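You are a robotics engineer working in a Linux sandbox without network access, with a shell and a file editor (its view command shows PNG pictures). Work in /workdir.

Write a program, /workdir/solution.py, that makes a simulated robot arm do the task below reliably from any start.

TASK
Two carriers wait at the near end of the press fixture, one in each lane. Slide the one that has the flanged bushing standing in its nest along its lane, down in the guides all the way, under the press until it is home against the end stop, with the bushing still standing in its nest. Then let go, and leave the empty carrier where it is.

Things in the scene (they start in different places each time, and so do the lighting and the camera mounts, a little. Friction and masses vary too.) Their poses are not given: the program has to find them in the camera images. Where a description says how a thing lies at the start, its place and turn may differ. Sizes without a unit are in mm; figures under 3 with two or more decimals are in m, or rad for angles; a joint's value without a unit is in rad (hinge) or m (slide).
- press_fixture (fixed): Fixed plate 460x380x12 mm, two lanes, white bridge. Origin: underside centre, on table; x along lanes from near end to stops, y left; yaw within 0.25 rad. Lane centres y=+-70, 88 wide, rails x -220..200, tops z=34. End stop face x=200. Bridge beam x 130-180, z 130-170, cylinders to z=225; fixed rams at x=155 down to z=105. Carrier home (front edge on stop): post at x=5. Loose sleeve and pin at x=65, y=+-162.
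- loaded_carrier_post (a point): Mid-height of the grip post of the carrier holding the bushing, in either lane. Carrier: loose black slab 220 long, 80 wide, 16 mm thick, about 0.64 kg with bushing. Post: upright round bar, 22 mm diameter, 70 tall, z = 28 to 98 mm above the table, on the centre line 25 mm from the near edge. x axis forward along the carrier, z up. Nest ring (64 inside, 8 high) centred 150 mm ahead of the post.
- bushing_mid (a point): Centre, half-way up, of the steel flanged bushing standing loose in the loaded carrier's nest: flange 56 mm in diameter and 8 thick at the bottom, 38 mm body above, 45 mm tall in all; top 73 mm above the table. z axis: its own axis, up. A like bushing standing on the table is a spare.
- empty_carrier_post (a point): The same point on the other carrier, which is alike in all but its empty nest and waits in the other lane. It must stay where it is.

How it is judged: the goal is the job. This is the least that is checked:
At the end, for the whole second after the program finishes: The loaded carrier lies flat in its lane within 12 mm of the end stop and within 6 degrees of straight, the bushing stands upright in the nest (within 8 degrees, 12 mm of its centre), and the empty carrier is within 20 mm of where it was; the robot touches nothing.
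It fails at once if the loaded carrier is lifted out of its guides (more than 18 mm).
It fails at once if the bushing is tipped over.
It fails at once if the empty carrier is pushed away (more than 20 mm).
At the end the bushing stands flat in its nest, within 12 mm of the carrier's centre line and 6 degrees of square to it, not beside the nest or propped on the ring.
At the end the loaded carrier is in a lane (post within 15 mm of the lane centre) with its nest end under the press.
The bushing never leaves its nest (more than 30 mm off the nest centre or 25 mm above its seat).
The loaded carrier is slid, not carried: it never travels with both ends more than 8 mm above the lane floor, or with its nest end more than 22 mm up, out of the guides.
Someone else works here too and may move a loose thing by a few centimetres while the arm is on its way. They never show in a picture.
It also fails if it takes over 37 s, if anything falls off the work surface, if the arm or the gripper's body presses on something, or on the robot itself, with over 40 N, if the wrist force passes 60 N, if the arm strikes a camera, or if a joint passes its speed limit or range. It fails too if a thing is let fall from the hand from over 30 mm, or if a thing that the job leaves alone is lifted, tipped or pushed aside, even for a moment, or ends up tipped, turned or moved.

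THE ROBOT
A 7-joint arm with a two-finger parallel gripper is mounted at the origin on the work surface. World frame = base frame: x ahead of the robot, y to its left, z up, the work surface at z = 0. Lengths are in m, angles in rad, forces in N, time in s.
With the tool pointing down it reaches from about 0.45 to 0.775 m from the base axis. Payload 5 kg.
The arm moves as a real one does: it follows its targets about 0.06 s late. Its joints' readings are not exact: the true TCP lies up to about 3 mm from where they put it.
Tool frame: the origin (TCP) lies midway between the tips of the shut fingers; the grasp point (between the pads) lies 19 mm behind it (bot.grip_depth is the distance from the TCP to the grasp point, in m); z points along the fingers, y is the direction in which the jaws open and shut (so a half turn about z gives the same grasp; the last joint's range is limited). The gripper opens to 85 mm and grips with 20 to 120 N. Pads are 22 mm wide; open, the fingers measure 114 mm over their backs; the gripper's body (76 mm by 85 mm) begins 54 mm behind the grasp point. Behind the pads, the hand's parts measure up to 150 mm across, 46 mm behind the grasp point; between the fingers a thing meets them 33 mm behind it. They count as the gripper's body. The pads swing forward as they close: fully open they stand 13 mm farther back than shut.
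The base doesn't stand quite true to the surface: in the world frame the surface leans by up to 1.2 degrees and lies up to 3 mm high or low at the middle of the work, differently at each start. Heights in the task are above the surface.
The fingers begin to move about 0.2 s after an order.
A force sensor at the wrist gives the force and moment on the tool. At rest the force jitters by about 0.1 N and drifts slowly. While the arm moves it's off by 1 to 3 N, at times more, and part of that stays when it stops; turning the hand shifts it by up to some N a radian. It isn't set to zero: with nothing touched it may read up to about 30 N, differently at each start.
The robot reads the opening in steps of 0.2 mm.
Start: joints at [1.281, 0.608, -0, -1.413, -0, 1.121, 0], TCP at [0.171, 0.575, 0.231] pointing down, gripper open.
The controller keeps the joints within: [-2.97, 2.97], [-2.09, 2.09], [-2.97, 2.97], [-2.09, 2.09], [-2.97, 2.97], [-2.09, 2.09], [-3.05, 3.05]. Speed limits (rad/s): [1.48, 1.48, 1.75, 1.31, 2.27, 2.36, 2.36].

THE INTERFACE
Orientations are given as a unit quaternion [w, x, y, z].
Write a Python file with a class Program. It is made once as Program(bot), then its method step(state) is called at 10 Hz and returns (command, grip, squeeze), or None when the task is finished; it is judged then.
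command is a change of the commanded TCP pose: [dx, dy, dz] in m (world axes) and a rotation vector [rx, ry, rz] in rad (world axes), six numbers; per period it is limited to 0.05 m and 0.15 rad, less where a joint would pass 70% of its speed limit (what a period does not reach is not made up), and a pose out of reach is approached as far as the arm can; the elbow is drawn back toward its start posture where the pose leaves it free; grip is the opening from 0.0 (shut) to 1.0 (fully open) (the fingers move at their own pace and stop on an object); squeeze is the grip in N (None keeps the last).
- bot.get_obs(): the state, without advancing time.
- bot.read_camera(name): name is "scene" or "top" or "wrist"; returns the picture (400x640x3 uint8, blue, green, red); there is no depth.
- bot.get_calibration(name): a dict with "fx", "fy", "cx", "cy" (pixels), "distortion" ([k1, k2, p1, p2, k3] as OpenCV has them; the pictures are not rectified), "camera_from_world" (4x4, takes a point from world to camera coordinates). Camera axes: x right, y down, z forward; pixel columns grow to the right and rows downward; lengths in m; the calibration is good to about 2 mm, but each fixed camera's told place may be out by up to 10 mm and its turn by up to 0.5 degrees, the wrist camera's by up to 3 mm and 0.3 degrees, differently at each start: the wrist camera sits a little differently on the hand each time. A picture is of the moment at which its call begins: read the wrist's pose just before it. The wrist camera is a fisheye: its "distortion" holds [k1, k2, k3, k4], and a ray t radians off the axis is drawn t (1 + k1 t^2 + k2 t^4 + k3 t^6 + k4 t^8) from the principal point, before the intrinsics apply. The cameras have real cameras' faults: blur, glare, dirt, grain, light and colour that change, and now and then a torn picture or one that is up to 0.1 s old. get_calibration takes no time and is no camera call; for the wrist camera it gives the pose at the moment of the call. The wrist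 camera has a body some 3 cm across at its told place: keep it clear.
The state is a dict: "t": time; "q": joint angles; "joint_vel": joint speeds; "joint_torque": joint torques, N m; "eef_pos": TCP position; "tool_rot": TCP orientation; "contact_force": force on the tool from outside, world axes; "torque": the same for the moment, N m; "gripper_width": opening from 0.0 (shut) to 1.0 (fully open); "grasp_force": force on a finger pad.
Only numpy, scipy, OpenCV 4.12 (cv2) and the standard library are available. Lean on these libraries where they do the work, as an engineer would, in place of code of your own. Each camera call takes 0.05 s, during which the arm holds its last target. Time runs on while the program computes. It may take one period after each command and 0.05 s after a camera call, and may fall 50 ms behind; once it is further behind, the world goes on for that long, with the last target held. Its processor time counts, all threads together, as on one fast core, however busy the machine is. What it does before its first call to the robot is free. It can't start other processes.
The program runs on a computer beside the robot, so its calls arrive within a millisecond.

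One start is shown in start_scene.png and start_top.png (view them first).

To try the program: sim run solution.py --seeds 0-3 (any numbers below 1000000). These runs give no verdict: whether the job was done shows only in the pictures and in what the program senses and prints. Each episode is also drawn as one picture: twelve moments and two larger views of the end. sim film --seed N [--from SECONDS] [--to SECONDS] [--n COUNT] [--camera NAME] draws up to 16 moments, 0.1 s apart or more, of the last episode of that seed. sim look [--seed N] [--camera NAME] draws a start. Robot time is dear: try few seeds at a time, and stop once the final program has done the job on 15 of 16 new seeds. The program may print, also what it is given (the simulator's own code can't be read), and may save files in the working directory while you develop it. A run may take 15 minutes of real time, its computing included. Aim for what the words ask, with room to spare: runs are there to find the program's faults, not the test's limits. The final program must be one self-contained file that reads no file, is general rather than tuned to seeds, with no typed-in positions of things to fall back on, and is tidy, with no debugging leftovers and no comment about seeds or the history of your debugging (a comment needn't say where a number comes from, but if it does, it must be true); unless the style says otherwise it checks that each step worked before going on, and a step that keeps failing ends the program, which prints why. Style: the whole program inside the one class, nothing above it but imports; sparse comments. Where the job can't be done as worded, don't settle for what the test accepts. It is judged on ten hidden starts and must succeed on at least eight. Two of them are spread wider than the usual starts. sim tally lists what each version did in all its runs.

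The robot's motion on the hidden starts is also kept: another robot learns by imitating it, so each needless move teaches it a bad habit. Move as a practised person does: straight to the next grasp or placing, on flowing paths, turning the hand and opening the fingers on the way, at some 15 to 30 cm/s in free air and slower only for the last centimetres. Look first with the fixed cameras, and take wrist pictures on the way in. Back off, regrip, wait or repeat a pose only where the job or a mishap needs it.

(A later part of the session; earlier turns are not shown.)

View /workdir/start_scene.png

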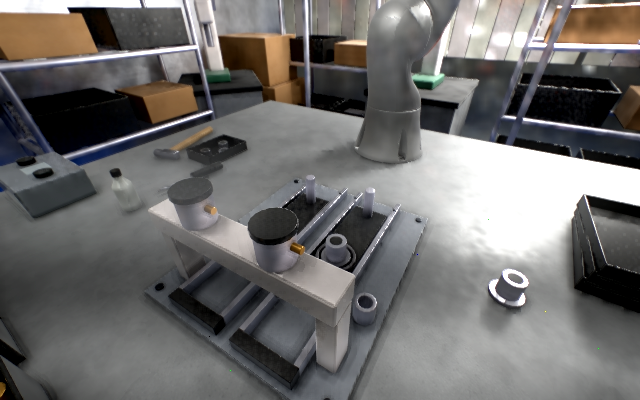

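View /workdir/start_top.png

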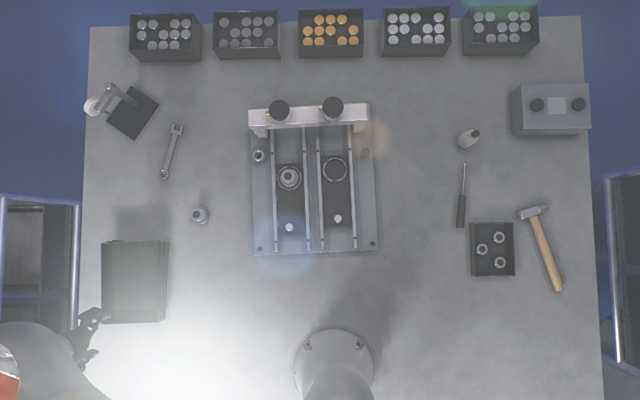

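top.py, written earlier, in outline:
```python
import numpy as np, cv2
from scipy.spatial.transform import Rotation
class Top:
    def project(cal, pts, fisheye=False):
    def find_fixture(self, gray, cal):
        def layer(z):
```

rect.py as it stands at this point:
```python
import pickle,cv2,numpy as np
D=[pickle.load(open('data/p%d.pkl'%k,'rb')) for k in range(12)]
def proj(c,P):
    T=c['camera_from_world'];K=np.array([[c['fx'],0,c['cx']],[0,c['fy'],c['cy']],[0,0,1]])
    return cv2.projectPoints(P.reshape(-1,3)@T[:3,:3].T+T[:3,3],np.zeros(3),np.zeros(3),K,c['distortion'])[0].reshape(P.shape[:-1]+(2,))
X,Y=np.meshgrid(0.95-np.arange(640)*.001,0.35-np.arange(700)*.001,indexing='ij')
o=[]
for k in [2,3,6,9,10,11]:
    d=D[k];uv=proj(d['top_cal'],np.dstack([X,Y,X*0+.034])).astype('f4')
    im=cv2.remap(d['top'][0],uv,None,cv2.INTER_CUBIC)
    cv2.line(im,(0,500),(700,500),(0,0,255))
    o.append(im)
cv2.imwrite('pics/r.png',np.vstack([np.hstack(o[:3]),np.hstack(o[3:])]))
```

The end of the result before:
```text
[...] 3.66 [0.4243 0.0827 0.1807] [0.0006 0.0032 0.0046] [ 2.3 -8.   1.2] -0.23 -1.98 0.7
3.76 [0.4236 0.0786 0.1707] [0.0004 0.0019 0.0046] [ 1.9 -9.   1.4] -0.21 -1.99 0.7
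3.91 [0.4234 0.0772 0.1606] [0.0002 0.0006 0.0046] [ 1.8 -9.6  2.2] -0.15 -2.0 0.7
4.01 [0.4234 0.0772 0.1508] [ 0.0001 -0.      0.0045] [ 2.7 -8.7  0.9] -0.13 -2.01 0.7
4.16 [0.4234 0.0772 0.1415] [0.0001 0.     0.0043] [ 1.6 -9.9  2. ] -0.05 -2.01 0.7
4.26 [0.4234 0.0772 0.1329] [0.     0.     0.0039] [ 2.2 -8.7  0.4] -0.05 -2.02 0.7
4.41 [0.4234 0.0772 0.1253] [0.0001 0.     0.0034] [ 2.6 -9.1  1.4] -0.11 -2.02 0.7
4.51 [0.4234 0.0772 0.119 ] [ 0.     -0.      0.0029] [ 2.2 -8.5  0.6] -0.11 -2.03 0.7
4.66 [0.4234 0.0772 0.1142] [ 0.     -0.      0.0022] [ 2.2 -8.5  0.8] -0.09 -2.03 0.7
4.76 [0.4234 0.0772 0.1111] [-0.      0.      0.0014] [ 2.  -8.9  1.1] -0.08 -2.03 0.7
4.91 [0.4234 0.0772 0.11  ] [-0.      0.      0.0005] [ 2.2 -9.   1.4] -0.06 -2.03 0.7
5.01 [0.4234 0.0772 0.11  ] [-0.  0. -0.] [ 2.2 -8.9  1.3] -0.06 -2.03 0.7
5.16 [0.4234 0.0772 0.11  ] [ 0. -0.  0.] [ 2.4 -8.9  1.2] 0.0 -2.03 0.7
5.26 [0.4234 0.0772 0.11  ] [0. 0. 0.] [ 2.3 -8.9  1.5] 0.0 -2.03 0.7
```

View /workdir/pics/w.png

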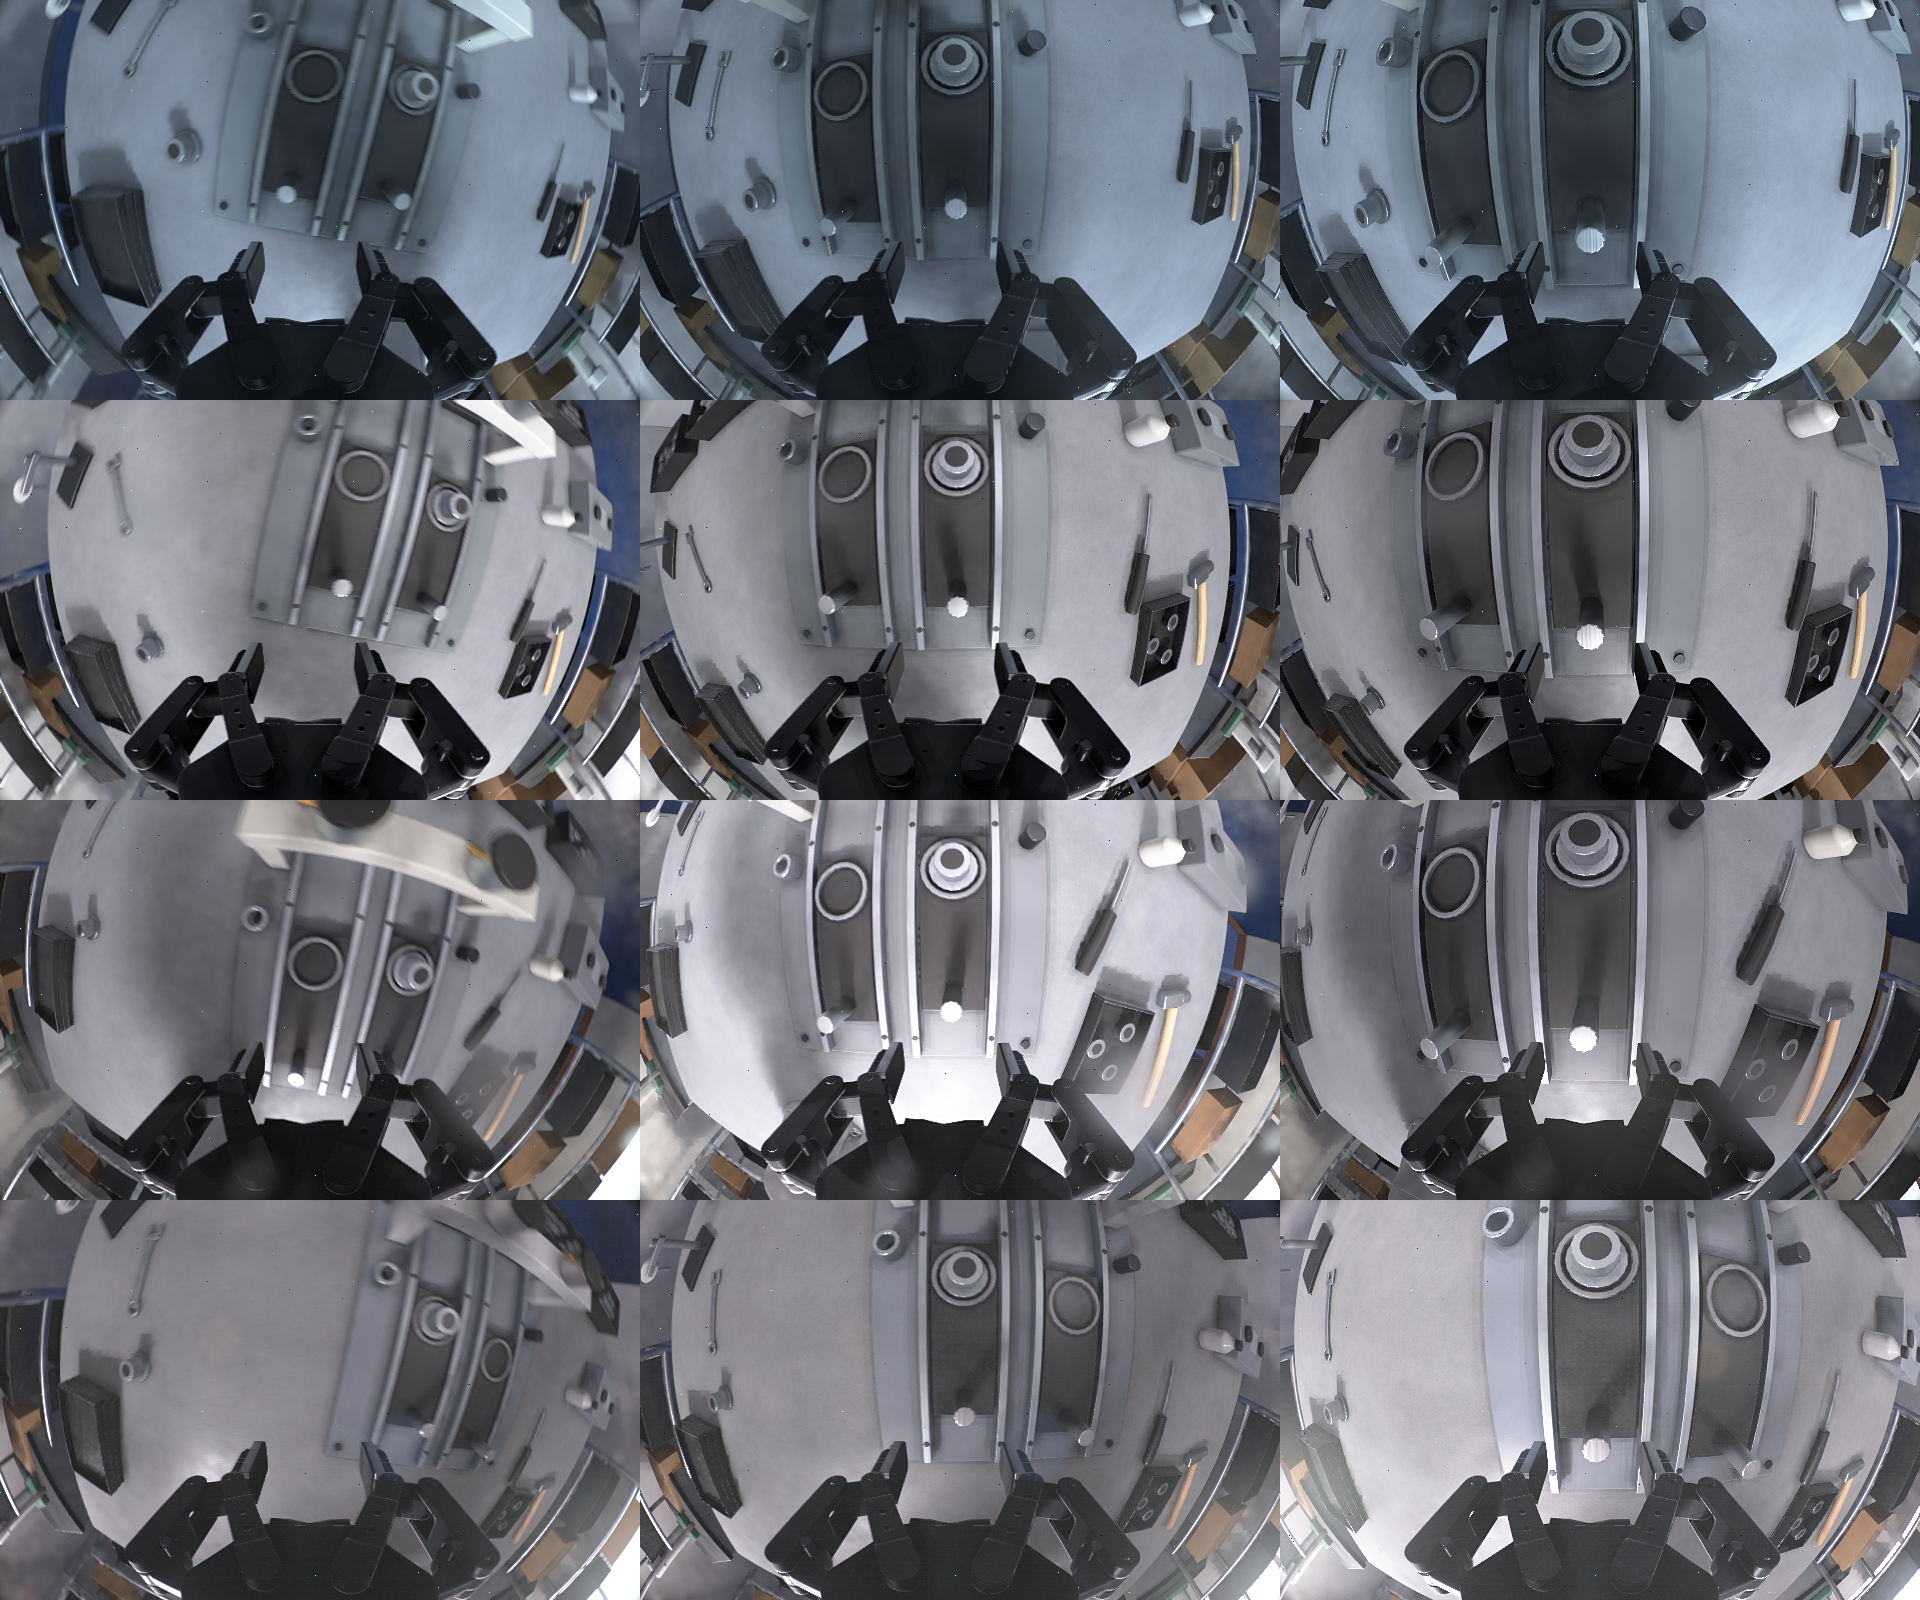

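```bash
cd /workdir; cat > rect2.py <<'E'
import pickle,cv2,numpy as np
from top import *
o=[]
for k in range(4):
    d=pickle.load(open('data/h%d.pkl'%k,'rb'));F=[e for e in d['log'] if 'im' in e]
    e=F[9];x,y,yaw=d['fix'];R=Rotation.from_euler('z',yaw).as_matrix()
    X,Y=np.meshgrid(0.15-np.arange(800)*.0005,0.2-np.arange(800)*.0005,indexing='ij')
    uv=Top.project(e['cal'],np.dstack([X,Y,X*0+.034])@R.T+[x,y,0],True).astype('f4')
    o.append(cv2.normalize(cv2.remap(e['im'],uv,None,cv2.INTER_CUBIC),None,0,330,cv2.NORM_MINMAX))
cv2.imwrite('pics/r.png',np.vstack([np.hstack(o[:2]),np.hstack(o[2:])]))
E
python3 rect2.py
```

View /workdir/pics/r.png

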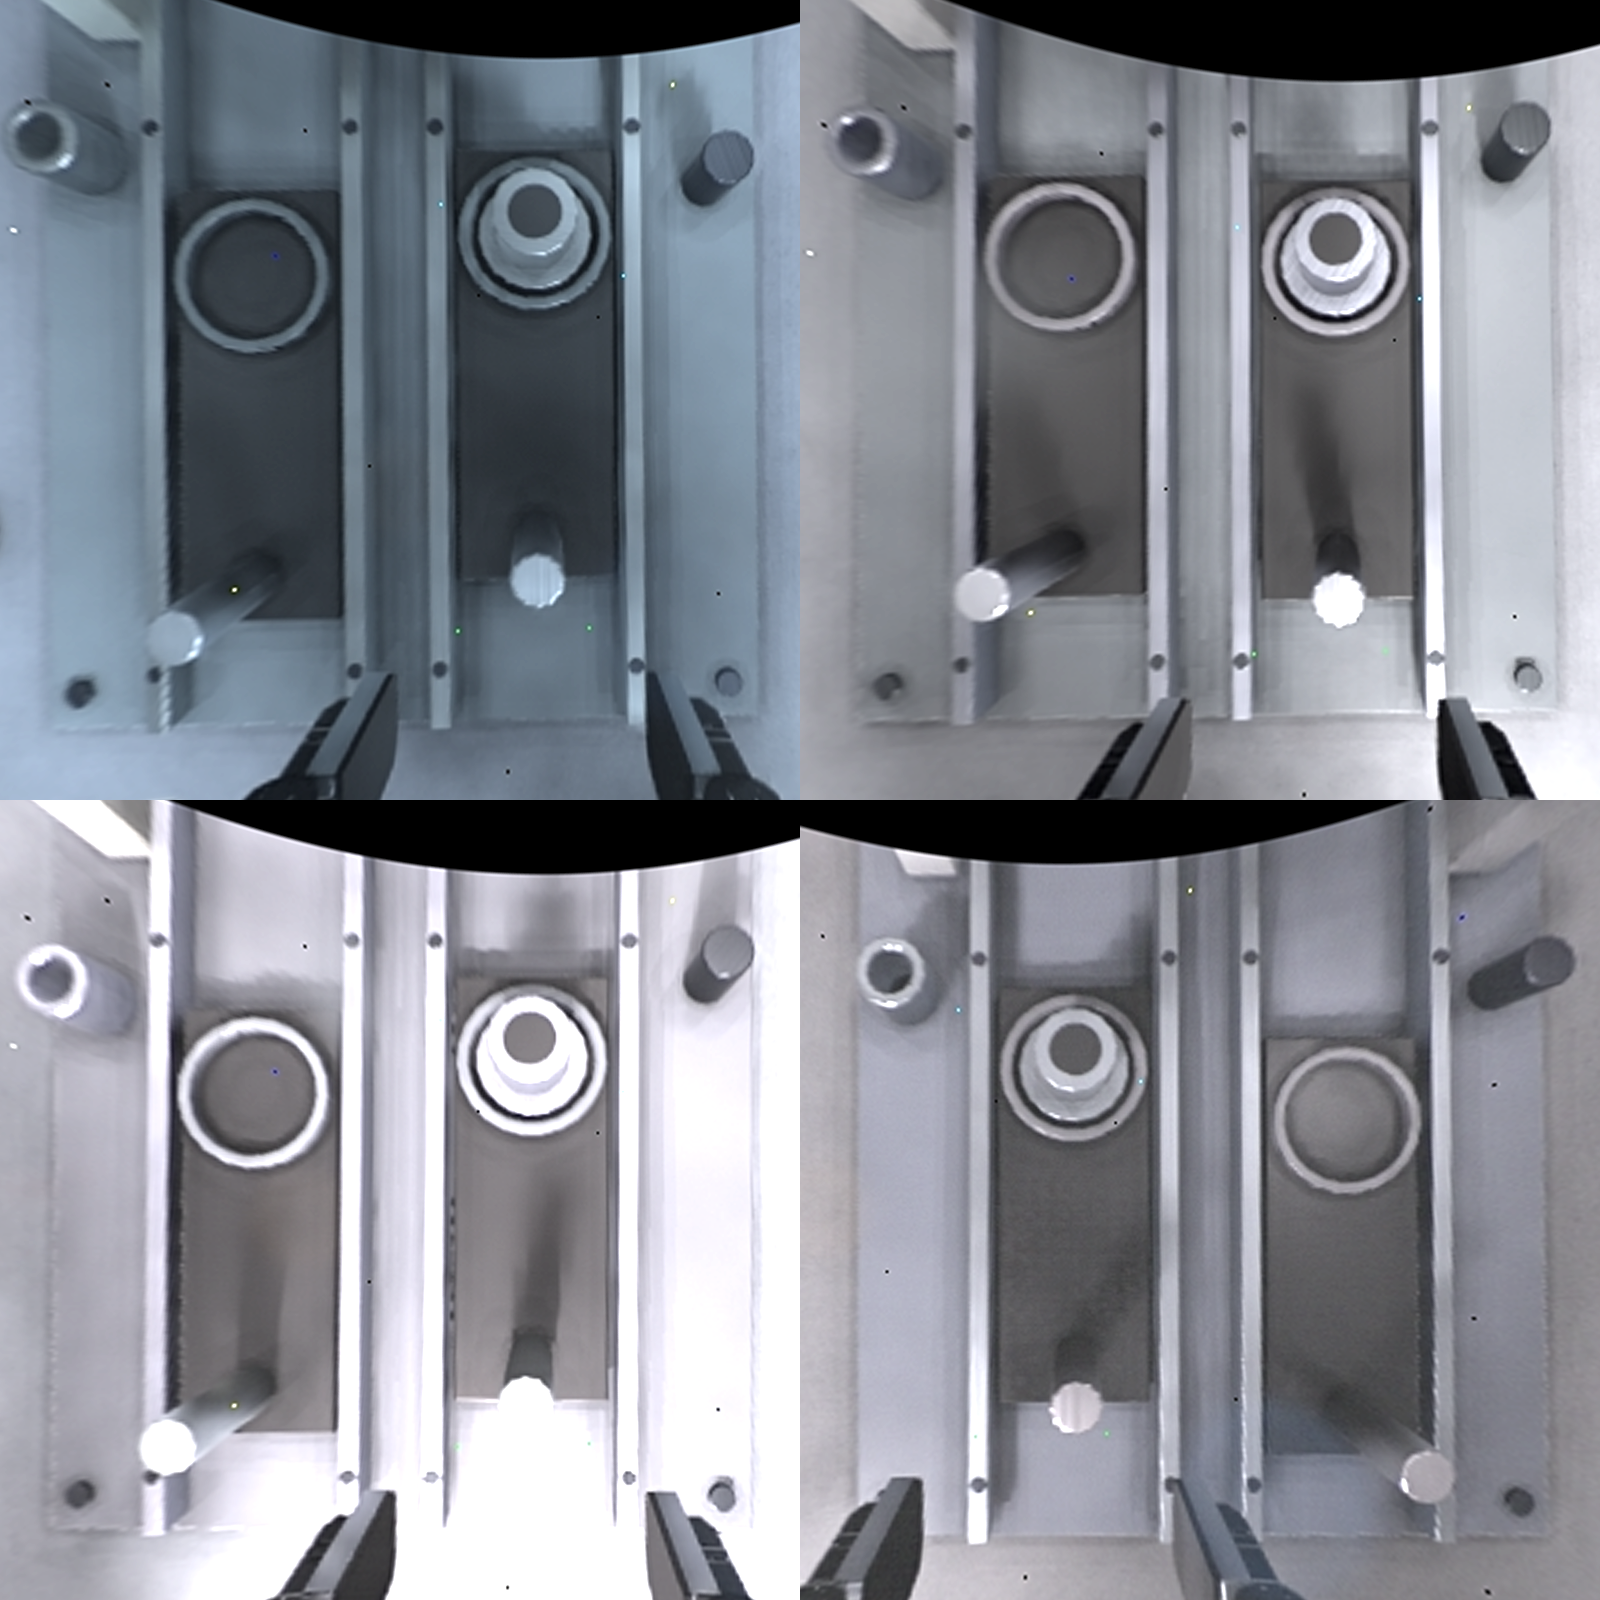

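```bash
cd /workdir; cat > solution.py <<'E'
import cv2
import numpy as np
from scipy.optimize import least_squares
from scipy.spatial.transform import Rotation


class Program:
    """Finds the loaded carrier, takes it by its post and slides it onto the end stop.

    The fixture's pose is [x, y, z, roll, pitch, yaw] in the world.
    A carrier's pose is [x, y, yaw] of its post in the fixture frame.
    """

    DT = 0.1
    LANE_Y = 0.070
    RAILS_Y = (-0.119, -0.021, 0.021, 0.119)
    RAIL_TOP = 0.034
    SCREWS_X = (-0.190, 0.080)
    HOME_X = 0.005
    NEST_X = 0.150
    SLAB_TOP = 0.028
    RING_TOP = 0.036
    POST_TOP = 0.098
    POST_WIDTH = 0.022

    STROKE = 0.085
    OPEN = 0.7
    SQUEEZE = 25.0
    GRASP_Z = 0.076
    CLEAR_Z = 0.140
    WRIST_LENGTH = 0.30
    MIN_WRIST_RADIUS = 0.425
    MAX_LEAN = 0.12

    def __init__(self, bot):
        self.bot = bot
        self.build_model()
        self.fixture = None
        self.carrier = None
        self.fits = []
        self.grip = self.OPEN
        self.state = bot.get_obs()
        self.pos = np.array(self.state["eef_pos"], float)
        self.rot = Rotation.from_quat(self.state["tool_rot"], scalar_first=True)
        self.vel = np.zeros(3)
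        self.job = self.run()

    def step(self, state):
        self.state = state
        try:
            return next(self.job, None)
        except RuntimeError as error:
            print("Stopped:", error)
            return None

    # ---- The job ----

    def run(self):
        self.survey()
        for _ in range(3):
            yield from self.approach()
            trouble = yield from self.grasp()
            if not trouble:
                trouble = yield from self.slide()
            yield from self.release()
            seen = yield from self.withdraw()
            trouble = trouble or self.check_home(seen)
            if not trouble:
                print("The loaded carrier is home.")
                return
            print("Attempt failed:", trouble)
        raise RuntimeError(f"three attempts failed, the last because {trouble}")

    def approach(self):
        """Swings round the base and curves down over the post, tracking it with the wrist camera."""
        spin, ticks, last_look, sightings, blind = 0.0, 0, -9, 0, 0
        while True:
            ticks += 1
            if ticks > 120:
                raise RuntimeError("the hand does not reach the post")
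            goal, goal_rot = self.grasp_pose()
            gap = np.linalg.norm((goal - self.pos)[:2])
            if gap < 0.14 and self.pos[2] - goal[2] > 0.012 and ticks - last_look >= 2:
                last_look = ticks
                if self.look():
                    sightings, blind = sightings + 1, 0
                else:
                    blind += 1
                if blind > 12:
                    raise RuntimeError("the wrist camera does not find the loaded carrier")
                goal, goal_rot = self.grasp_pose()

            way = self.way_round_base(goal)
            gap = np.linalg.norm(way)
            turn = (goal_rot * self.rot.inv()).as_rotvec()
            angle = np.linalg.norm(turn)
            if np.linalg.norm(goal - self.pos) < 0.003 and angle < 0.01:
                self.grip = 0.0
                yield self.move(goal - self.pos, turn)
                return

            # The fingertips pass below the post tops only when lined up on a confirmed post.
            floor = goal[2]
            if gap > 0.012 or angle > 0.08 or sightings < 2:
                floor = self.fixture[2] + self.POST_TOP + 0.015 + 0.11 * np.tanh(gap / 0.10)
            drop = floor - self.pos[2]
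            if gap > 0.012 and self.pos[2] < self.fixture[2] + self.POST_TOP + 0.005:
                way = np.zeros(3)
            want = self.brake(way, 0.32, 0.45) + self.brake(np.array([0, 0, drop]), 0.17, 0.35)
            spin = min(spin + 0.012, 0.08, angle, angle * max(0.04 / (gap + 1e-6), 0.0), 0.5 * angle + 0.002)
            yield self.glide(want, turn * spin / (angle + 1e-9))

    def grasp(self):
        self.tare = np.array(self.state["contact_force"])
        for _ in range(20):
            width = self.state["gripper_width"]
            yield self.move(self.comply())
            if abs(self.state["gripper_width"] - width) < 0.01 and self.state["grasp_force"] > 8:
                break
        return None if self.holding() else "the fingers did not close on the post"

    def slide(self):
        """Pushes along the lane, yielding sideways and vertically, until the end stop is felt."""
        ahead = self.axes()[:, 0]
        start = self.pos.copy()
        travel = self.HOME_X - self.carrier[0]
        speed, drag = 0.0, []
        while True:
            left = travel - (self.pos - start) @ ahead
            resistance = -self.force() @ ahead
            usual = np.median(drag) if drag else 0.0
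            if resistance > usual + (6.0 if left < 0.010 else 18.0):
                break
            if not self.holding():
                return "the post slipped out of the fingers"
            if left < -0.015:
                return "the end stop was not felt"
            drag.append(resistance)
            speed = min(speed + 0.04, 0.16, max(0.015, self.stopping_speed(left - 0.004, 0.3)))
            yield self.move(ahead * speed * self.DT + self.comply())
        self.carrier[0] = self.HOME_X - left
        self.grip = self.OPEN
        yield self.move(-ahead * 0.0005)
        return None if left < 0.010 else f"the carrier stuck {left * 1000:.0f} mm short of the stop"

    def release(self):
        self.grip = self.OPEN
        for _ in range(20):
            if self.state["gripper_width"] * self.STROKE > self.POST_WIDTH + 0.012:
                return
            yield self.move(np.zeros(3))
        raise RuntimeError("the fingers do not open")

    def withdraw(self):
        """Rises clear of the post; returns whether the loaded carrier was seen on the way."""
        up = self.axes()[:, 2]
        goal = self.pos + up * (self.fixture[2] + self.CLEAR_Z - self.pos[2])
        seen = False
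        while np.linalg.norm(goal - self.pos) > 0.001:
            yield self.glide(self.brake(goal - self.pos, 0.2, 0.6))
            seen = seen or self.look()
        return seen

    def check_home(self, seen):
        if not seen:
            raise RuntimeError("the carrier was pushed home, but it cannot be seen there with its bushing")
        short = self.HOME_X - self.carrier[0]
        return f"the carrier is seen {short * 1000:.0f} mm short of the stop" if short > 0.006 else None

    # ---- Motion ----

    def axes(self):
        return Rotation.from_euler("xyz", self.fixture[3:]).as_matrix()

    def grasp_pose(self):
        """Jaws across the lane; the hand leans only if the post is too near the base for the elbow."""
        point = self.to_world(self.fixture, np.array([*self.carrier[:2], self.GRASP_Z]))
        lack = self.MIN_WRIST_RADIUS - np.linalg.norm(point[:2])
        lean = np.clip(lack / self.WRIST_LENGTH, 0, self.MAX_LEAN)
        rot = Rotation.from_matrix(self.axes()) * Rotation.from_euler("xy", [np.pi, lean])
        return point + rot.apply([0, 0, self.bot.grip_depth]), rot

    def way_round_base(self, goal):
        """The horizontal way still to go, along a spiral about the base axis."""
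        radius, goal_radius = np.linalg.norm(self.pos[:2]), np.linalg.norm(goal[:2])
        sweep = np.arctan2(goal[1], goal[0]) - np.arctan2(self.pos[1], self.pos[0])
        out = np.array([*self.pos[:2], 0]) / radius
        return out * (goal_radius - radius) + np.cross([0, 0, 1], out) * sweep * radius

    def stopping_speed(self, distance, decel):
        distance = max(distance, 0.0)
        half = decel * self.DT / 2
        return min(np.sqrt(2 * decel * distance + half ** 2) - half, distance / self.DT)

    def brake(self, way, top_speed, decel):
        distance = np.linalg.norm(way)
        return way / (distance + 1e-9) * min(top_speed, self.stopping_speed(distance, decel))

    def glide(self, velocity, turn=(0, 0, 0)):
        change = velocity - self.vel
        change *= min(1.0, 0.08 / (np.linalg.norm(change) + 1e-9))
        return self.move((self.vel + change) * self.DT, turn)

    def move(self, shift, turn=(0, 0, 0)):
        self.pos = self.pos + shift
        self.rot = Rotation.from_rotvec(turn) * self.rot
        self.vel = shift / self.DT
        return np.r_[shift, turn], self.grip, self.SQUEEZE

    def force(self):
        return self.state["contact_force"] - self.tare

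    def comply(self):
        """A small step that relieves side force on the rails and keeps the carrier lightly on the floor."""
        axes = self.axes()
        excess = (self.force() @ axes - [0, 0, 1.5]) * [0, 1, 1]
        excess -= np.clip(excess, -1.5, 1.5)
        return axes @ np.clip(excess * 4e-5, -0.001, 0.001)

    def holding(self):
        width = self.state["gripper_width"] * self.STROKE
        return abs(width - self.POST_WIDTH) < 0.005 and self.state["grasp_force"] > 5

    # ---- Vision ----

    def build_model(self):
        """Edges as rows [x, y, z, nx, ny, nz], the normal pointing from the bright to the dark side."""
        def circle(x, y, z, radius, count, outward):
            a = np.linspace(0, 2 * np.pi, count, endpoint=False)
            n = np.c_[np.cos(a), np.sin(a), 0 * a]
            return np.c_[[x, y, z] + radius * n, outward * n]

        self.rails = np.array([[x, y + side * 0.005, self.RAIL_TOP, 0, side, 0]
                               for y in self.RAILS_Y for side in (-1, 1)
                               for x in np.linspace(-0.175, 0.110, 18)])
        self.screws = np.vstack([circle(x, y, self.RAIL_TOP, 0.004, 8, -1)
                                 for x in self.SCREWS_X for y in self.RAILS_Y])
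        near_edge = [[-0.025, y, self.SLAB_TOP, 1, 0, 0] for y in np.linspace(-0.034, 0.034, 12)]
        self.carrier_edges = np.vstack([circle(self.NEST_X, 0, self.RING_TOP, 0.038, 32, 1),
                                        circle(self.NEST_X, 0, self.RING_TOP, 0.032, 24, -1),
                                        circle(0, 0, self.POST_TOP, self.POST_WIDTH / 2, 32, 1),
                                        near_edge])
        self.patches = np.array([circle(self.NEST_X, 0, self.RING_TOP, 0.022, 24, 1)[:, :3],
                                 circle(self.NEST_X, 0, self.RING_TOP, 0.035, 24, 1)[:, :3],
                                 circle(0.080, 0, self.SLAB_TOP, 0.022, 24, 1)[:, :3]])

    @staticmethod
    def to_world(fixture, points):
        return points @ Rotation.from_euler("xyz", fixture[3:]).as_matrix().T + fixture[:3]

    @staticmethod
    def on_carrier(carrier, rows):
        """Carrier-frame points, or edge rows, in the fixture frame."""
        turn = Rotation.from_euler("z", carrier[2]).as_matrix()
        out = (rows.reshape(-1, 3) @ turn.T).reshape(rows.shape)
        out[..., :2] += carrier[:2]
        return out

    def picture(self, name):
        view = dict(self.bot.get_calibration(name))
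        gray = cv2.cvtColor(self.bot.read_camera(name), cv2.COLOR_BGR2GRAY)
        view["gray"] = cv2.GaussianBlur(gray.astype(np.float32), (0, 0), 0.7)
        return view

    @staticmethod
    def project(view, points):
        pose, k = np.asarray(view["camera_from_world"]), view["distortion"]
        x, y, z = np.moveaxis(points @ pose[:3, :3].T + pose[:3, 3], -1, 0)
        if len(k) == 4:
            r = np.hypot(x, y) + 1e-9
            t = np.arctan2(r, z)
            scale = t * np.polyval([*k[::-1], 1], t * t) / r
            u, v = x * scale, y * scale
        else:
            x, y = x / z, y / z
            rr = x * x + y * y
            scale = np.polyval([k[4], k[1], k[0], 1], rr)
            u = x * scale + 2 * k[2] * x * y + k[3] * (rr + 2 * x * x)
            v = y * scale + 2 * k[3] * x * y + k[2] * (rr + 2 * y * y)
        return np.stack([u * view["fx"] + view["cx"], v * view["fy"] + view["cy"]], -1)

    def sample(self, view, points):
        """Brightness at a 2-D array of world points; NaN outside the picture."""
        pixels = self.project(view, points).astype(np.float32)
        return cv2.remap(view["gray"], pixels, None, cv2.INTER_LINEAR, borderValue=np.nan)

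    def best_shift(self, view, fixture, edges, xs, ys):
        """The shift in the fixture's plane at which the edges show the most contrast, and its score."""
        shifts = np.array([[x, y, 0] for x in xs for y in ys])
        points = edges[:, :3] + shifts[:, None]
        bright, dark = (self.sample(view, self.to_world(fixture, points + d * edges[:, 3:]))
                        for d in (-0.0025, 0.0025))
        score = np.nan_to_num(np.tanh((bright - dark) / 20)).mean(1)
        return shifts[score.argmax()], score.max()

    def find_carrier(self, view, fixture, lane):
        shift, score = self.best_shift(view, fixture, self.carrier_edges,
                                       np.arange(-0.230, 0.020, 0.002), lane + np.array([-0.003, 0, 0.003]))
        return shift, score

    def nest_fill(self, view, fixture, carrier):
        """About 1 where the nest is as bright as its ring, about 0 where it is as dark as the slab."""
        values = self.sample(view, self.to_world(fixture, self.on_carrier(carrier, self.patches)))
        if not np.isfinite(values).any(1).all():
            return 0.0
        nest, ring, slab = np.nanmedian(values, 1)
        return (nest - slab) / max(ring - slab, 5.0)

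    def find_fixture(self, view):
        """Matches rails, beam and cylinder caps, each in the picture rectified at its own height."""
        cell, half = 0.004, 62
        xs, ys = np.meshgrid(np.arange(0.15, 1.1, cell), np.arange(-0.6, 0.6, cell), indexing="ij")
        heights, blurs = (self.RAIL_TOP, 0.170, 0.225), (2, 6, 6)
        layers = []
        for z, blur in zip(heights, blurs):
            layer = self.sample(view, np.dstack([xs, ys, np.full_like(xs, z)]))
            layer = np.nan_to_num(layer, nan=view["gray"].mean())
            layer -= cv2.GaussianBlur(layer, (0, 0), blur)
            layers.append(layer / np.sqrt(cv2.GaussianBlur(layer ** 2, (0, 0), 12) + 25))

        def inside(depth):
            return np.clip(0.5 + depth / cell, 0, 1).astype(np.float32)

        u, v = np.mgrid[-half:half + 1, -half:half + 1] * cell
        found = []
        for yaw in np.arange(-0.4, 0.41, 0.02):
            x, y = u * np.cos(yaw) + v * np.sin(yaw), abs(v * np.cos(yaw) - u * np.sin(yaw))
            shapes = (inside(0.005 - abs(abs(y - self.LANE_Y) - 0.049)) * inside(0.16 - abs(x + 0.06)),
                      inside(0.025 - abs(x - 0.155)) * inside(0.16 - y),
                      -inside(0.027 - np.hypot(x - 0.155, y - self.LANE_Y)))
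            score = 0
            for layer, shape, blur in zip(layers, shapes, blurs):
                shape = shape - cv2.GaussianBlur(shape, (0, 0), blur)
                score = score + cv2.matchTemplate(layer, shape / abs(shape).sum(), cv2.TM_CCORR)
            _, peak, _, (j, i) = cv2.minMaxLoc(score)
            found.append((peak, xs[i + half, 0], ys[0, j + half], yaw))
        peak, x, y, yaw = max(found)
        return np.array([x, y, 0, 0, 0, yaw]), peak

    def survey(self):
        """Finds the fixture and the loaded carrier with the top camera."""
        for _ in range(6):
            view = self.picture("top")
            fixture, match = self.find_fixture(view)
            carriers, scores = zip(*(self.find_carrier(view, fixture, lane)
                                     for lane in (-self.LANE_Y, self.LANE_Y)))
            fills = [self.nest_fill(view, fixture, carrier) for carrier in carriers]
            if match > 1.5 and min(scores) > 0.2 and abs(fills[0] - fills[1]) > 0.35:
                self.fixture, self.carrier = fixture, carriers[np.argmax(fills)]
                return
        raise RuntimeError("the top camera does not show the fixture with one loaded carrier")

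    def fit_edges(self, view, fixture, carrier):
        """Refines both poses on the picture's edges; also returns the share of each model that matched."""
        fixed = np.vstack([self.rails, self.screws])
        guess = np.r_[fixture, carrier]
        centre = np.r_[fixture[:2], 0, 0, 0, fixture[5], carrier]
        spread = np.array([0.01, 0.01, 0.003, 0.006, 0.006, 0.03, 0.01, 0.005, 0.03])

        def edges(p):
            return np.vstack([fixed, self.on_carrier(p[6:], self.carrier_edges)])

        for reach in (0.005, 0.003, 0.002):
            rows = edges(guess)
            steps = np.linspace(-reach, reach, 21)
            lines = self.to_world(guess[:6], rows[:, None, :3] + steps[:, None] * rows[:, None, 3:])
            across = self.to_world(guess[:6], rows[:, 3:]) - guess[:3]
            fall = (self.sample(view, lines - 0.001 * across[:, None])
                    - self.sample(view, lines + 0.001 * across[:, None]))
            visible = np.isfinite(fall).all(1)
            peak = np.nan_to_num(fall).argmax(1)
            index = np.arange(len(rows))
            strength = np.nan_to_num(fall[index, peak])
            weight = np.clip(strength / 15, 0, 1) * (visible & (peak > 0) & (peak < len(steps) - 1))
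            target = self.project(view, lines[index, peak])
            along = self.project(view, lines[index, peak] + 0.001 * np.cross(across, [0, 0, 1])) - target
            normal = along[:, ::-1] * [1, -1] / np.linalg.norm(along, axis=1, keepdims=True)

            def misses(p):
                return ((self.project(view, self.to_world(p[:6], edges(p)[:, :3])) - target) * normal).sum(1)

            guess = least_squares(lambda p: np.r_[misses(p) * weight, (p - centre) / spread], guess,
                                  x_scale=spread, loss="soft_l1", f_scale=0.7, max_nfev=6).x
        matched = (abs(misses(guess)) < 1.2) & (weight > 0.3)
        shares = [matched[part].sum() / max(visible[part].sum(), 30)
                  for part in (slice(len(fixed)), slice(len(fixed), None))]
        return guess[:6], guess[6:], shares

    def look(self):
        """Updates both poses from a wrist picture; returns whether it showed the loaded carrier."""
        view = self.picture("wrist")
        fixture = self.fixture.copy()
        span = np.arange(-0.030, 0.031, 0.0015)
        for edges, xs, ys in ((self.rails, [0], span), (self.screws, span, [-0.002, 0, 0.002])):
            fixture[:3] = self.to_world(fixture, self.best_shift(view, fixture, edges, xs, ys)[0])
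        carrier, _ = self.find_carrier(view, fixture, np.sign(self.carrier[1]) * self.LANE_Y)
        fixture, carrier, shares = self.fit_edges(view, fixture, carrier)
        fill = self.nest_fill(view, fixture, carrier)
        self.dbg = (fixture, carrier, shares, fill)
        if min(shares) < 0.4 or fill < 0.35:
            return False
        # A stale picture shifts the fixture but not the carrier on it, so only the fixture is filtered.
        self.fits.append(fixture)
        self.fixture, self.carrier = np.median(self.fits[-5:], 0), carrier
        return True
E
cat > off.py <<'E'
import pickle,numpy as np,time,glob
from solution import Program
np.set_printoptions(precision=1,suppress=True,linewidth=200,floatmode='fixed')
class B:
    grip_depth=.0187
    def get_obs(s): return {'eef_pos':[0,0,0],'tool_rot':[1,0,0,0]}
    def get_calibration(s,n): return s.cal
    def read_camera(s,n): return s.im
if __name__=='__main__':
  for k in range(12):
    d=pickle.load(open('data/p%d.pkl'%k,'rb'));b=B();p=Program(b);b.cal=d['top_cal'];b.im=d['top'][0]
    v=p.picture('top');f,m=p.find_fixture(v);cs=[p.find_carrier(v,f,l) for l in(-.07,.07)]
    print(k,f*1e3,round(m,2),[(c*1e3,round(float(s),2),round(float(p.nest_fill(v,f,c)),2)) for c,s in cs])
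  for k in range(4):
    d=pickle.load(open('data/h%d.pkl'%k,'rb'));b=B();p=Program(b);b.cal=d['cal'];b.im=d['top'];p.survey();print(p.fixture*1e3,p.carrier*1e3)
    for e in d['log']:
        if 'im' not in e: continue
        gap=np.linalg.norm((p.grasp_pose()[0]-e['cmd'])[:2])
        if gap>.2: continue
        b.cal=e['cal'];b.im=e['im'];t=time.process_time();ok=p.look();f,c,sh,fill=p.dbg
        print('%.3f %.3f'%(gap,e['cmd'][2]),ok,f*1e3,c*1e3,np.array(sh)*100,'%.2f'%fill,p.to_world(f,np.r_[c[:2],.076])*1e3,'%.3f'%(time.process_time()-t))
E
OMP_NUM_THREADS=1 OPENBLAS_NUM_THREADS=1 python3 off.py
```

```text
0 [ 578.0    0.0    0.0    0.0    0.0 -240.0] 2.35 [(array([-128.0,  -70.0,    0.0]), 0.79, 3.73), (array([-116.0,   70.0,    0.0]), 0.82, -0.57)]
1 [ 626.0  -92.0    0.0    0.0    0.0 -200.0] 2.47 [(array([-132.0,  -70.0,    0.0]), 0.71, 2.28), (array([-118.0,   70.0,    0.0]), 0.92, 0.04)]
2 [582.0 -48.0   0.0   0.0   0.0  40.0] 2.68 [(array([-118.0,  -70.0,    0.0]), 0.86, 2.21), (array([-144.0,   70.0,    0.0]), 0.93, -0.0)]
3 [626.0 136.0   0.0   0.0   0.0 220.0] 2.77 [(array([-128.0,  -70.0,    0.0]), 0.85, 1.67), (array([-138.0,   70.0,    0.0]), 0.96, -0.21)]
4 [610.0 -48.0   0.0   0.0   0.0 220.0] 2.5 [(array([-110.0,  -67.0,    0.0]), 0.95, -0.26), (array([-112.0,   70.0,    0.0]), 0.72, 2.63)]
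5 [ 550.0  128.0    0.0    0.0    0.0 -140.0] 2.54 [(array([-118.0,  -67.0,    0.0]), 0.77, 2.25), (array([-138.0,   73.0,    0.0]), 0.93, -0.03)]
6 [ 622.0   32.0    0.0    0.0    0.0 -140.0] 2.58 [(array([-134.0,  -70.0,    0.0]), 0.87, 2.0), (array([-148.0,   70.0,    0.0]), 0.98, -0.14)]
7 [550.0 100.0   0.0   0.0   0.0 100.0] 2.84 [(array([-136.0,  -70.0,    0.0]), 0.97, -0.02), (array([-146.0,   70.0,    0.0]), 0.89, 2.26)]
8 [ 518.0 -128.0    0.0    0.0    0.0  200.0] 2.54 [(array([-128.0,  -70.0,    0.0]), 0.87, 1.92), (array([-144.0,   70.0,    0.0]), 0.98, 0.03)]
9 [686.0 -80.0   0.0   0.0   0.0 140.0] 2.4 [(array([-154.0,  -70.0,    0.0]), 0.96, -0.16), (array([-126.0,   67.0,    0.0]), 0.89, 1.63)]
10 [ 662.0  -68.0    0.0    0.0    0.0 -180.0] 2.5 [(array([-126.0,  -70.0,    0.0]), 0.8, 2.77), (array([-122.0,   70.0,    0.0]), 0.93, -0.06)]
11 [ 578.0  112.0    0.0    0.0    0.0 -240.0] 2.8 [(array([-148.0,  -70.0,    0.0]), 0.89, -0.55), (array([-144.0,   70.0,    0.0]), 0.67, 2.79)]
[ 550.0  128.0    0.0    0.0    0.0 -140.0] [-118.0  -67.0    0.0]
0.191 0.231 True [ 558.1  132.3    0.8   22.6   -5.1 -132.7] [-123.5  -69.1   -8.8] [61.5 71.0] 1.90 [425.9  78.5  74.6] 0.056
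0.142 0.231 True [ 557.4  132.0    0.1   14.7   -3.5 -131.8] [-123.4  -69.8   -5.1] [65.4 73.0] 1.72 [425.5  77.9  74.6] 0.051
0.099 0.230 True [ 557.4  131.0   -1.0    1.9   -5.5 -135.7] [-123.2  -70.7   -0.6] [75.5 84.0] 1.46 [425.3  77.5  74.2] 0.056
0.063 0.222 True [ 557.2  131.2    0.1    8.8   -3.3 -136.4] [-123.4  -70.7    3.0] [86.1 82.0] 1.61 [425.0  77.3  75.1] 0.050
0.033 0.208 True [ 557.0  131.3    0.6   14.7   -2.9 -136.1] [-123.3  -70.1    0.5] [88.5 89.0] 1.40 [424.9  77.5  75.2] 0.047
0.012 0.191 True [ 556.5  131.7    0.7   15.4   -1.0 -134.2] [-123.2  -70.0    0.1] [93.3 85.0] 1.36 [424.8  77.7  75.5] 0.049
0.002 0.171 True [ 556.3  132.3    0.9   16.7   -0.2 -131.4] [-123.4  -70.0   -0.6] [94.7 82.0] 1.26 [424.7  77.8  75.7] 0.051
0.002 0.151 True [ 556.2  132.6    1.0   17.5   -0.9 -130.2] [-123.4  -70.0   -0.5] [94.1 73.0] 1.07 [424.5  77.9  75.6] 0.048
0.002 0.133 True [ 556.3  132.6    1.1   18.1   -1.8 -129.4] [-123.4  -70.0   -0.5] [86.6 69.0] 1.07 [424.6  77.7  75.6] 0.051
0.002 0.119 True [ 556.3  132.5    1.3   18.1   -5.2 -130.5] [-123.3  -70.0   -0.3] [87.8 67.0] 0.82 [424.4  77.8  75.3] 0.049
0.002 0.111 True [ 556.5  132.7    1.3   20.0   -3.6 -129.0] [-123.5  -69.8   -2.5] [84.8 62.0] 0.76 [424.6  77.9  75.5] 0.049
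0.002 0.110 True [ 556.6  132.7    1.3   19.3   -5.2 -129.2] [-123.4  -70.3    1.1] [82.4 66.0] 0.67 [424.5  77.5  75.3] 0.050
0.001 0.110 True [ 556.5  132.6    1.4   20.3   -5.1 -129.5] [-123.3  -70.1   -0.1] [82.4 66.0] 0.66 [424.6  77.5  75.3] 0.051
[ 662.0  -68.0    0.0    0.0    0.0 -180.0] [-126.0  -70.0    0.0]
0.156 0.230 True [ 675.2  -70.1   -7.3    7.2   -1.0 -173.2] [-137.7  -69.9    0.1] [63.0 87.0] 1.59 [ 527.3 -115.8   68.0] 0.053
0.099 0.222 True [ 674.9  -69.8   -8.0    6.7    5.2 -175.7] [-137.7  -70.5    0.0] [82.2 89.0] 1.92 [ 527.2 -115.7   68.2] 0.050
0.053 0.208 True [ 674.7  -69.6   -6.9    5.4    8.9 -176.7] [-137.9  -70.5    0.9] [88.9 84.0] 2.08 [ 527.2 -115.3   69.9] 0.048
0.020 0.191 True [ 674.4  -69.2   -6.6    8.3    5.3 -176.3] [-137.4  -70.2    1.0] [93.8 94.0] 1.55 [ 527.0 -114.9   69.6] 0.047
0.002 0.171 True [ 674.1  -68.6   -6.3   11.9   10.6 -173.0] [-137.7  -70.1   -0.2] [94.6 80.0] 1.27 [ 527.1 -115.0   70.3] 0.048
0.002 0.151 True [ 674.6  -68.3   -7.3   11.7    0.8 -169.9] [-137.7  -70.0   -1.3] [96.5 80.0] 1.19 [ 526.9 -114.9   67.9] 0.053
0.002 0.133 True [ 674.0  -68.3   -6.0   11.8   12.0 -171.3] [-137.9  -70.2    0.5] [96.9 75.0] 1.21 [ 526.9 -115.0   70.8] 0.051
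0.002 0.119 True [ 673.6  -68.2   -5.8   14.6    8.6 -172.8] [-137.3  -70.6    4.0] [94.5 72.0] 1.11 [ 526.6 -115.4   70.3] 0.049
0.002 0.111 True [ 673.2  -68.1   -5.8   15.5    7.2 -173.8] [-136.8  -70.6    3.9] [91.3 65.0] 1.04 [ 526.6 -115.3   70.0] 0.048
0.002 0.110 True [ 673.4  -68.0   -5.9   16.8    9.5 -172.7] [-137.0  -70.7    3.9] [90.2 67.0] 1.05 [ 526.8 -115.5   70.2] 0.054
0.001 0.110 True [ 673.5  -68.0   -5.9   18.3    9.2 -172.3] [-137.2  -70.4    1.5] [89.6 63.0] 1.04 [ 526.7 -115.3   70.0] 0.051
[ 518.0 -128.0    0.0    0.0    0.0  200.0] [-128.0  -70.0    0.0]
0.165 0.230 True [ 519.0 -121.8   -3.3    0.1    4.5  190.7] [-130.0  -70.3    2.7] [84.6 60.0] 1.28 [ 404.9 -215.5   73.3] 0.054
0.099 0.222 True [ 518.2 -122.3   -3.4    2.9    3.8  189.3] [-129.3  -72.7   18.7] [84.1 69.0] 1.61 [ 405.3 -218.2   72.9] 0.051
0.052 0.208 True [ 517.6 -122.3   -3.1    5.1    2.0  189.8] [-129.0  -69.4   -3.2] [88.0 94.0] 1.66 [ 404.3 -215.1   72.8] 0.047
0.016 0.191 True [ 517.8 -121.9   -3.2    4.0    2.8  192.0] [-129.3  -69.4   -2.4] [93.3 96.0] 1.50 [ 404.4 -215.1   72.9] 0.052
0.004 0.171 True [ 518.0 -121.4   -3.3    2.8    7.4  194.5] [-129.9  -69.7   -2.1] [96.6 86.0] 1.27 [ 404.6 -215.0   73.5] 0.053
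0.005 0.151 True [ 518.0 -121.1   -3.0    0.8    6.8  195.9] [-129.9  -70.0    0.0] [95.1 76.0] 1.22 [ 404.7 -215.0   73.8] 0.053
0.005 0.133 True [ 518.1 -121.0   -2.8    0.1    7.4  196.5] [-130.0  -68.9   -6.6] [93.9 70.0] 1.16 [ 404.5 -213.9   74.1] 0.057
0.006 0.119 True [ 517.9 -120.9   -2.8    1.4    4.1  195.4] [-129.7  -70.0    1.3] [90.1 63.0] 1.08 [ 404.5 -214.9   73.7] 0.051
0.005 0.111 True [ 517.5 -121.0   -2.7    2.6    1.2  193.1] [-129.0  -69.7   -0.7] [85.2 65.0] 1.05 [ 404.4 -214.3   73.3] 0.052
0.006 0.110 True [ 517.7 -121.0   -2.7    3.6    1.9  194.6] [-129.4  -69.8   -0.9] [86.0 60.0] 1.01 [ 404.4 -214.7   73.3] 0.051
0.006 0.110 True [ 517.7 -120.9   -2.7    3.2    1.3  194.3] [-129.3  -69.8   -1.3] [84.4 60.0] 1.02 [ 404.4 -214.6   73.3] 0.049
[686.0 -80.0   0.0   0.0   0.0 140.0] [-126.0   67.0    0.0]
0.145 0.230 True [679.3 -87.2  -5.4  -5.5   2.2 142.6] [-126.3   70.6   -4.2] [65.9 79.0] 1.81 [544.4 -34.8  70.5] 0.055
0.097 0.222 True [678.6 -88.0  -5.8  -2.2   5.8 140.4] [-126.3   71.3   -3.4] [76.4 87.0] 1.66 [544.0 -34.9  70.7] 0.050
0.054 0.208 True [678.5 -88.0  -5.4  -5.4   6.4 136.3] [-127.0   70.3    0.1] [86.1 94.0] 1.42 [543.6 -35.1  71.0] 0.052
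0.026 0.191 True [677.7 -87.6  -5.1  -6.2   6.6 138.2] [-126.4   70.5   -1.3] [89.4 96.0] 1.21 [543.3 -34.7  71.3] 0.051
0.011 0.171 True [677.3 -90.0  -9.1  -6.7  10.5 140.6] [-126.5   70.4   -0.8] [94.7 93.0] 1.09 [543.0 -37.5  67.7] 0.049
0.010 0.151 True [677.5 -86.8  -4.7  -7.3  11.0 143.3] [-126.3   70.6   -2.8] [95.2 81.0] 1.02 [543.2 -34.3  72.2] 0.051
0.010 0.133 True [677.5 -86.8  -4.7  -7.2  12.5 142.8] [-126.5   70.8   -3.6] [93.6 79.0] 1.09 [543.1 -34.0  72.4] 0.053
0.010 0.119 True [677.5 -86.7  -4.6  -8.5  11.8 142.4] [-126.5   70.7   -3.1] [95.5 77.0] 1.09 [543.1 -33.9  72.3] 0.051
0.010 0.111 True [677.7 -86.7  -4.5  -8.6   9.3 142.6] [-126.6   70.7   -3.6] [91.0 80.0] 1.13 [542.9 -33.9  72.1] 0.053
0.010 0.110 True [677.6 -86.6  -4.2  -7.6   6.6 143.4] [-126.5   70.6   -4.0] [88.4 75.0] 1.09 [542.7 -34.2  72.1] 0.050
0.010 0.110 True [677.6 -86.6  -4.2  -7.1   6.7 143.6] [-126.5   70.5   -3.0] [89.9 72.0] 1.07 [542.7 -34.3  72.1] 0.051
```

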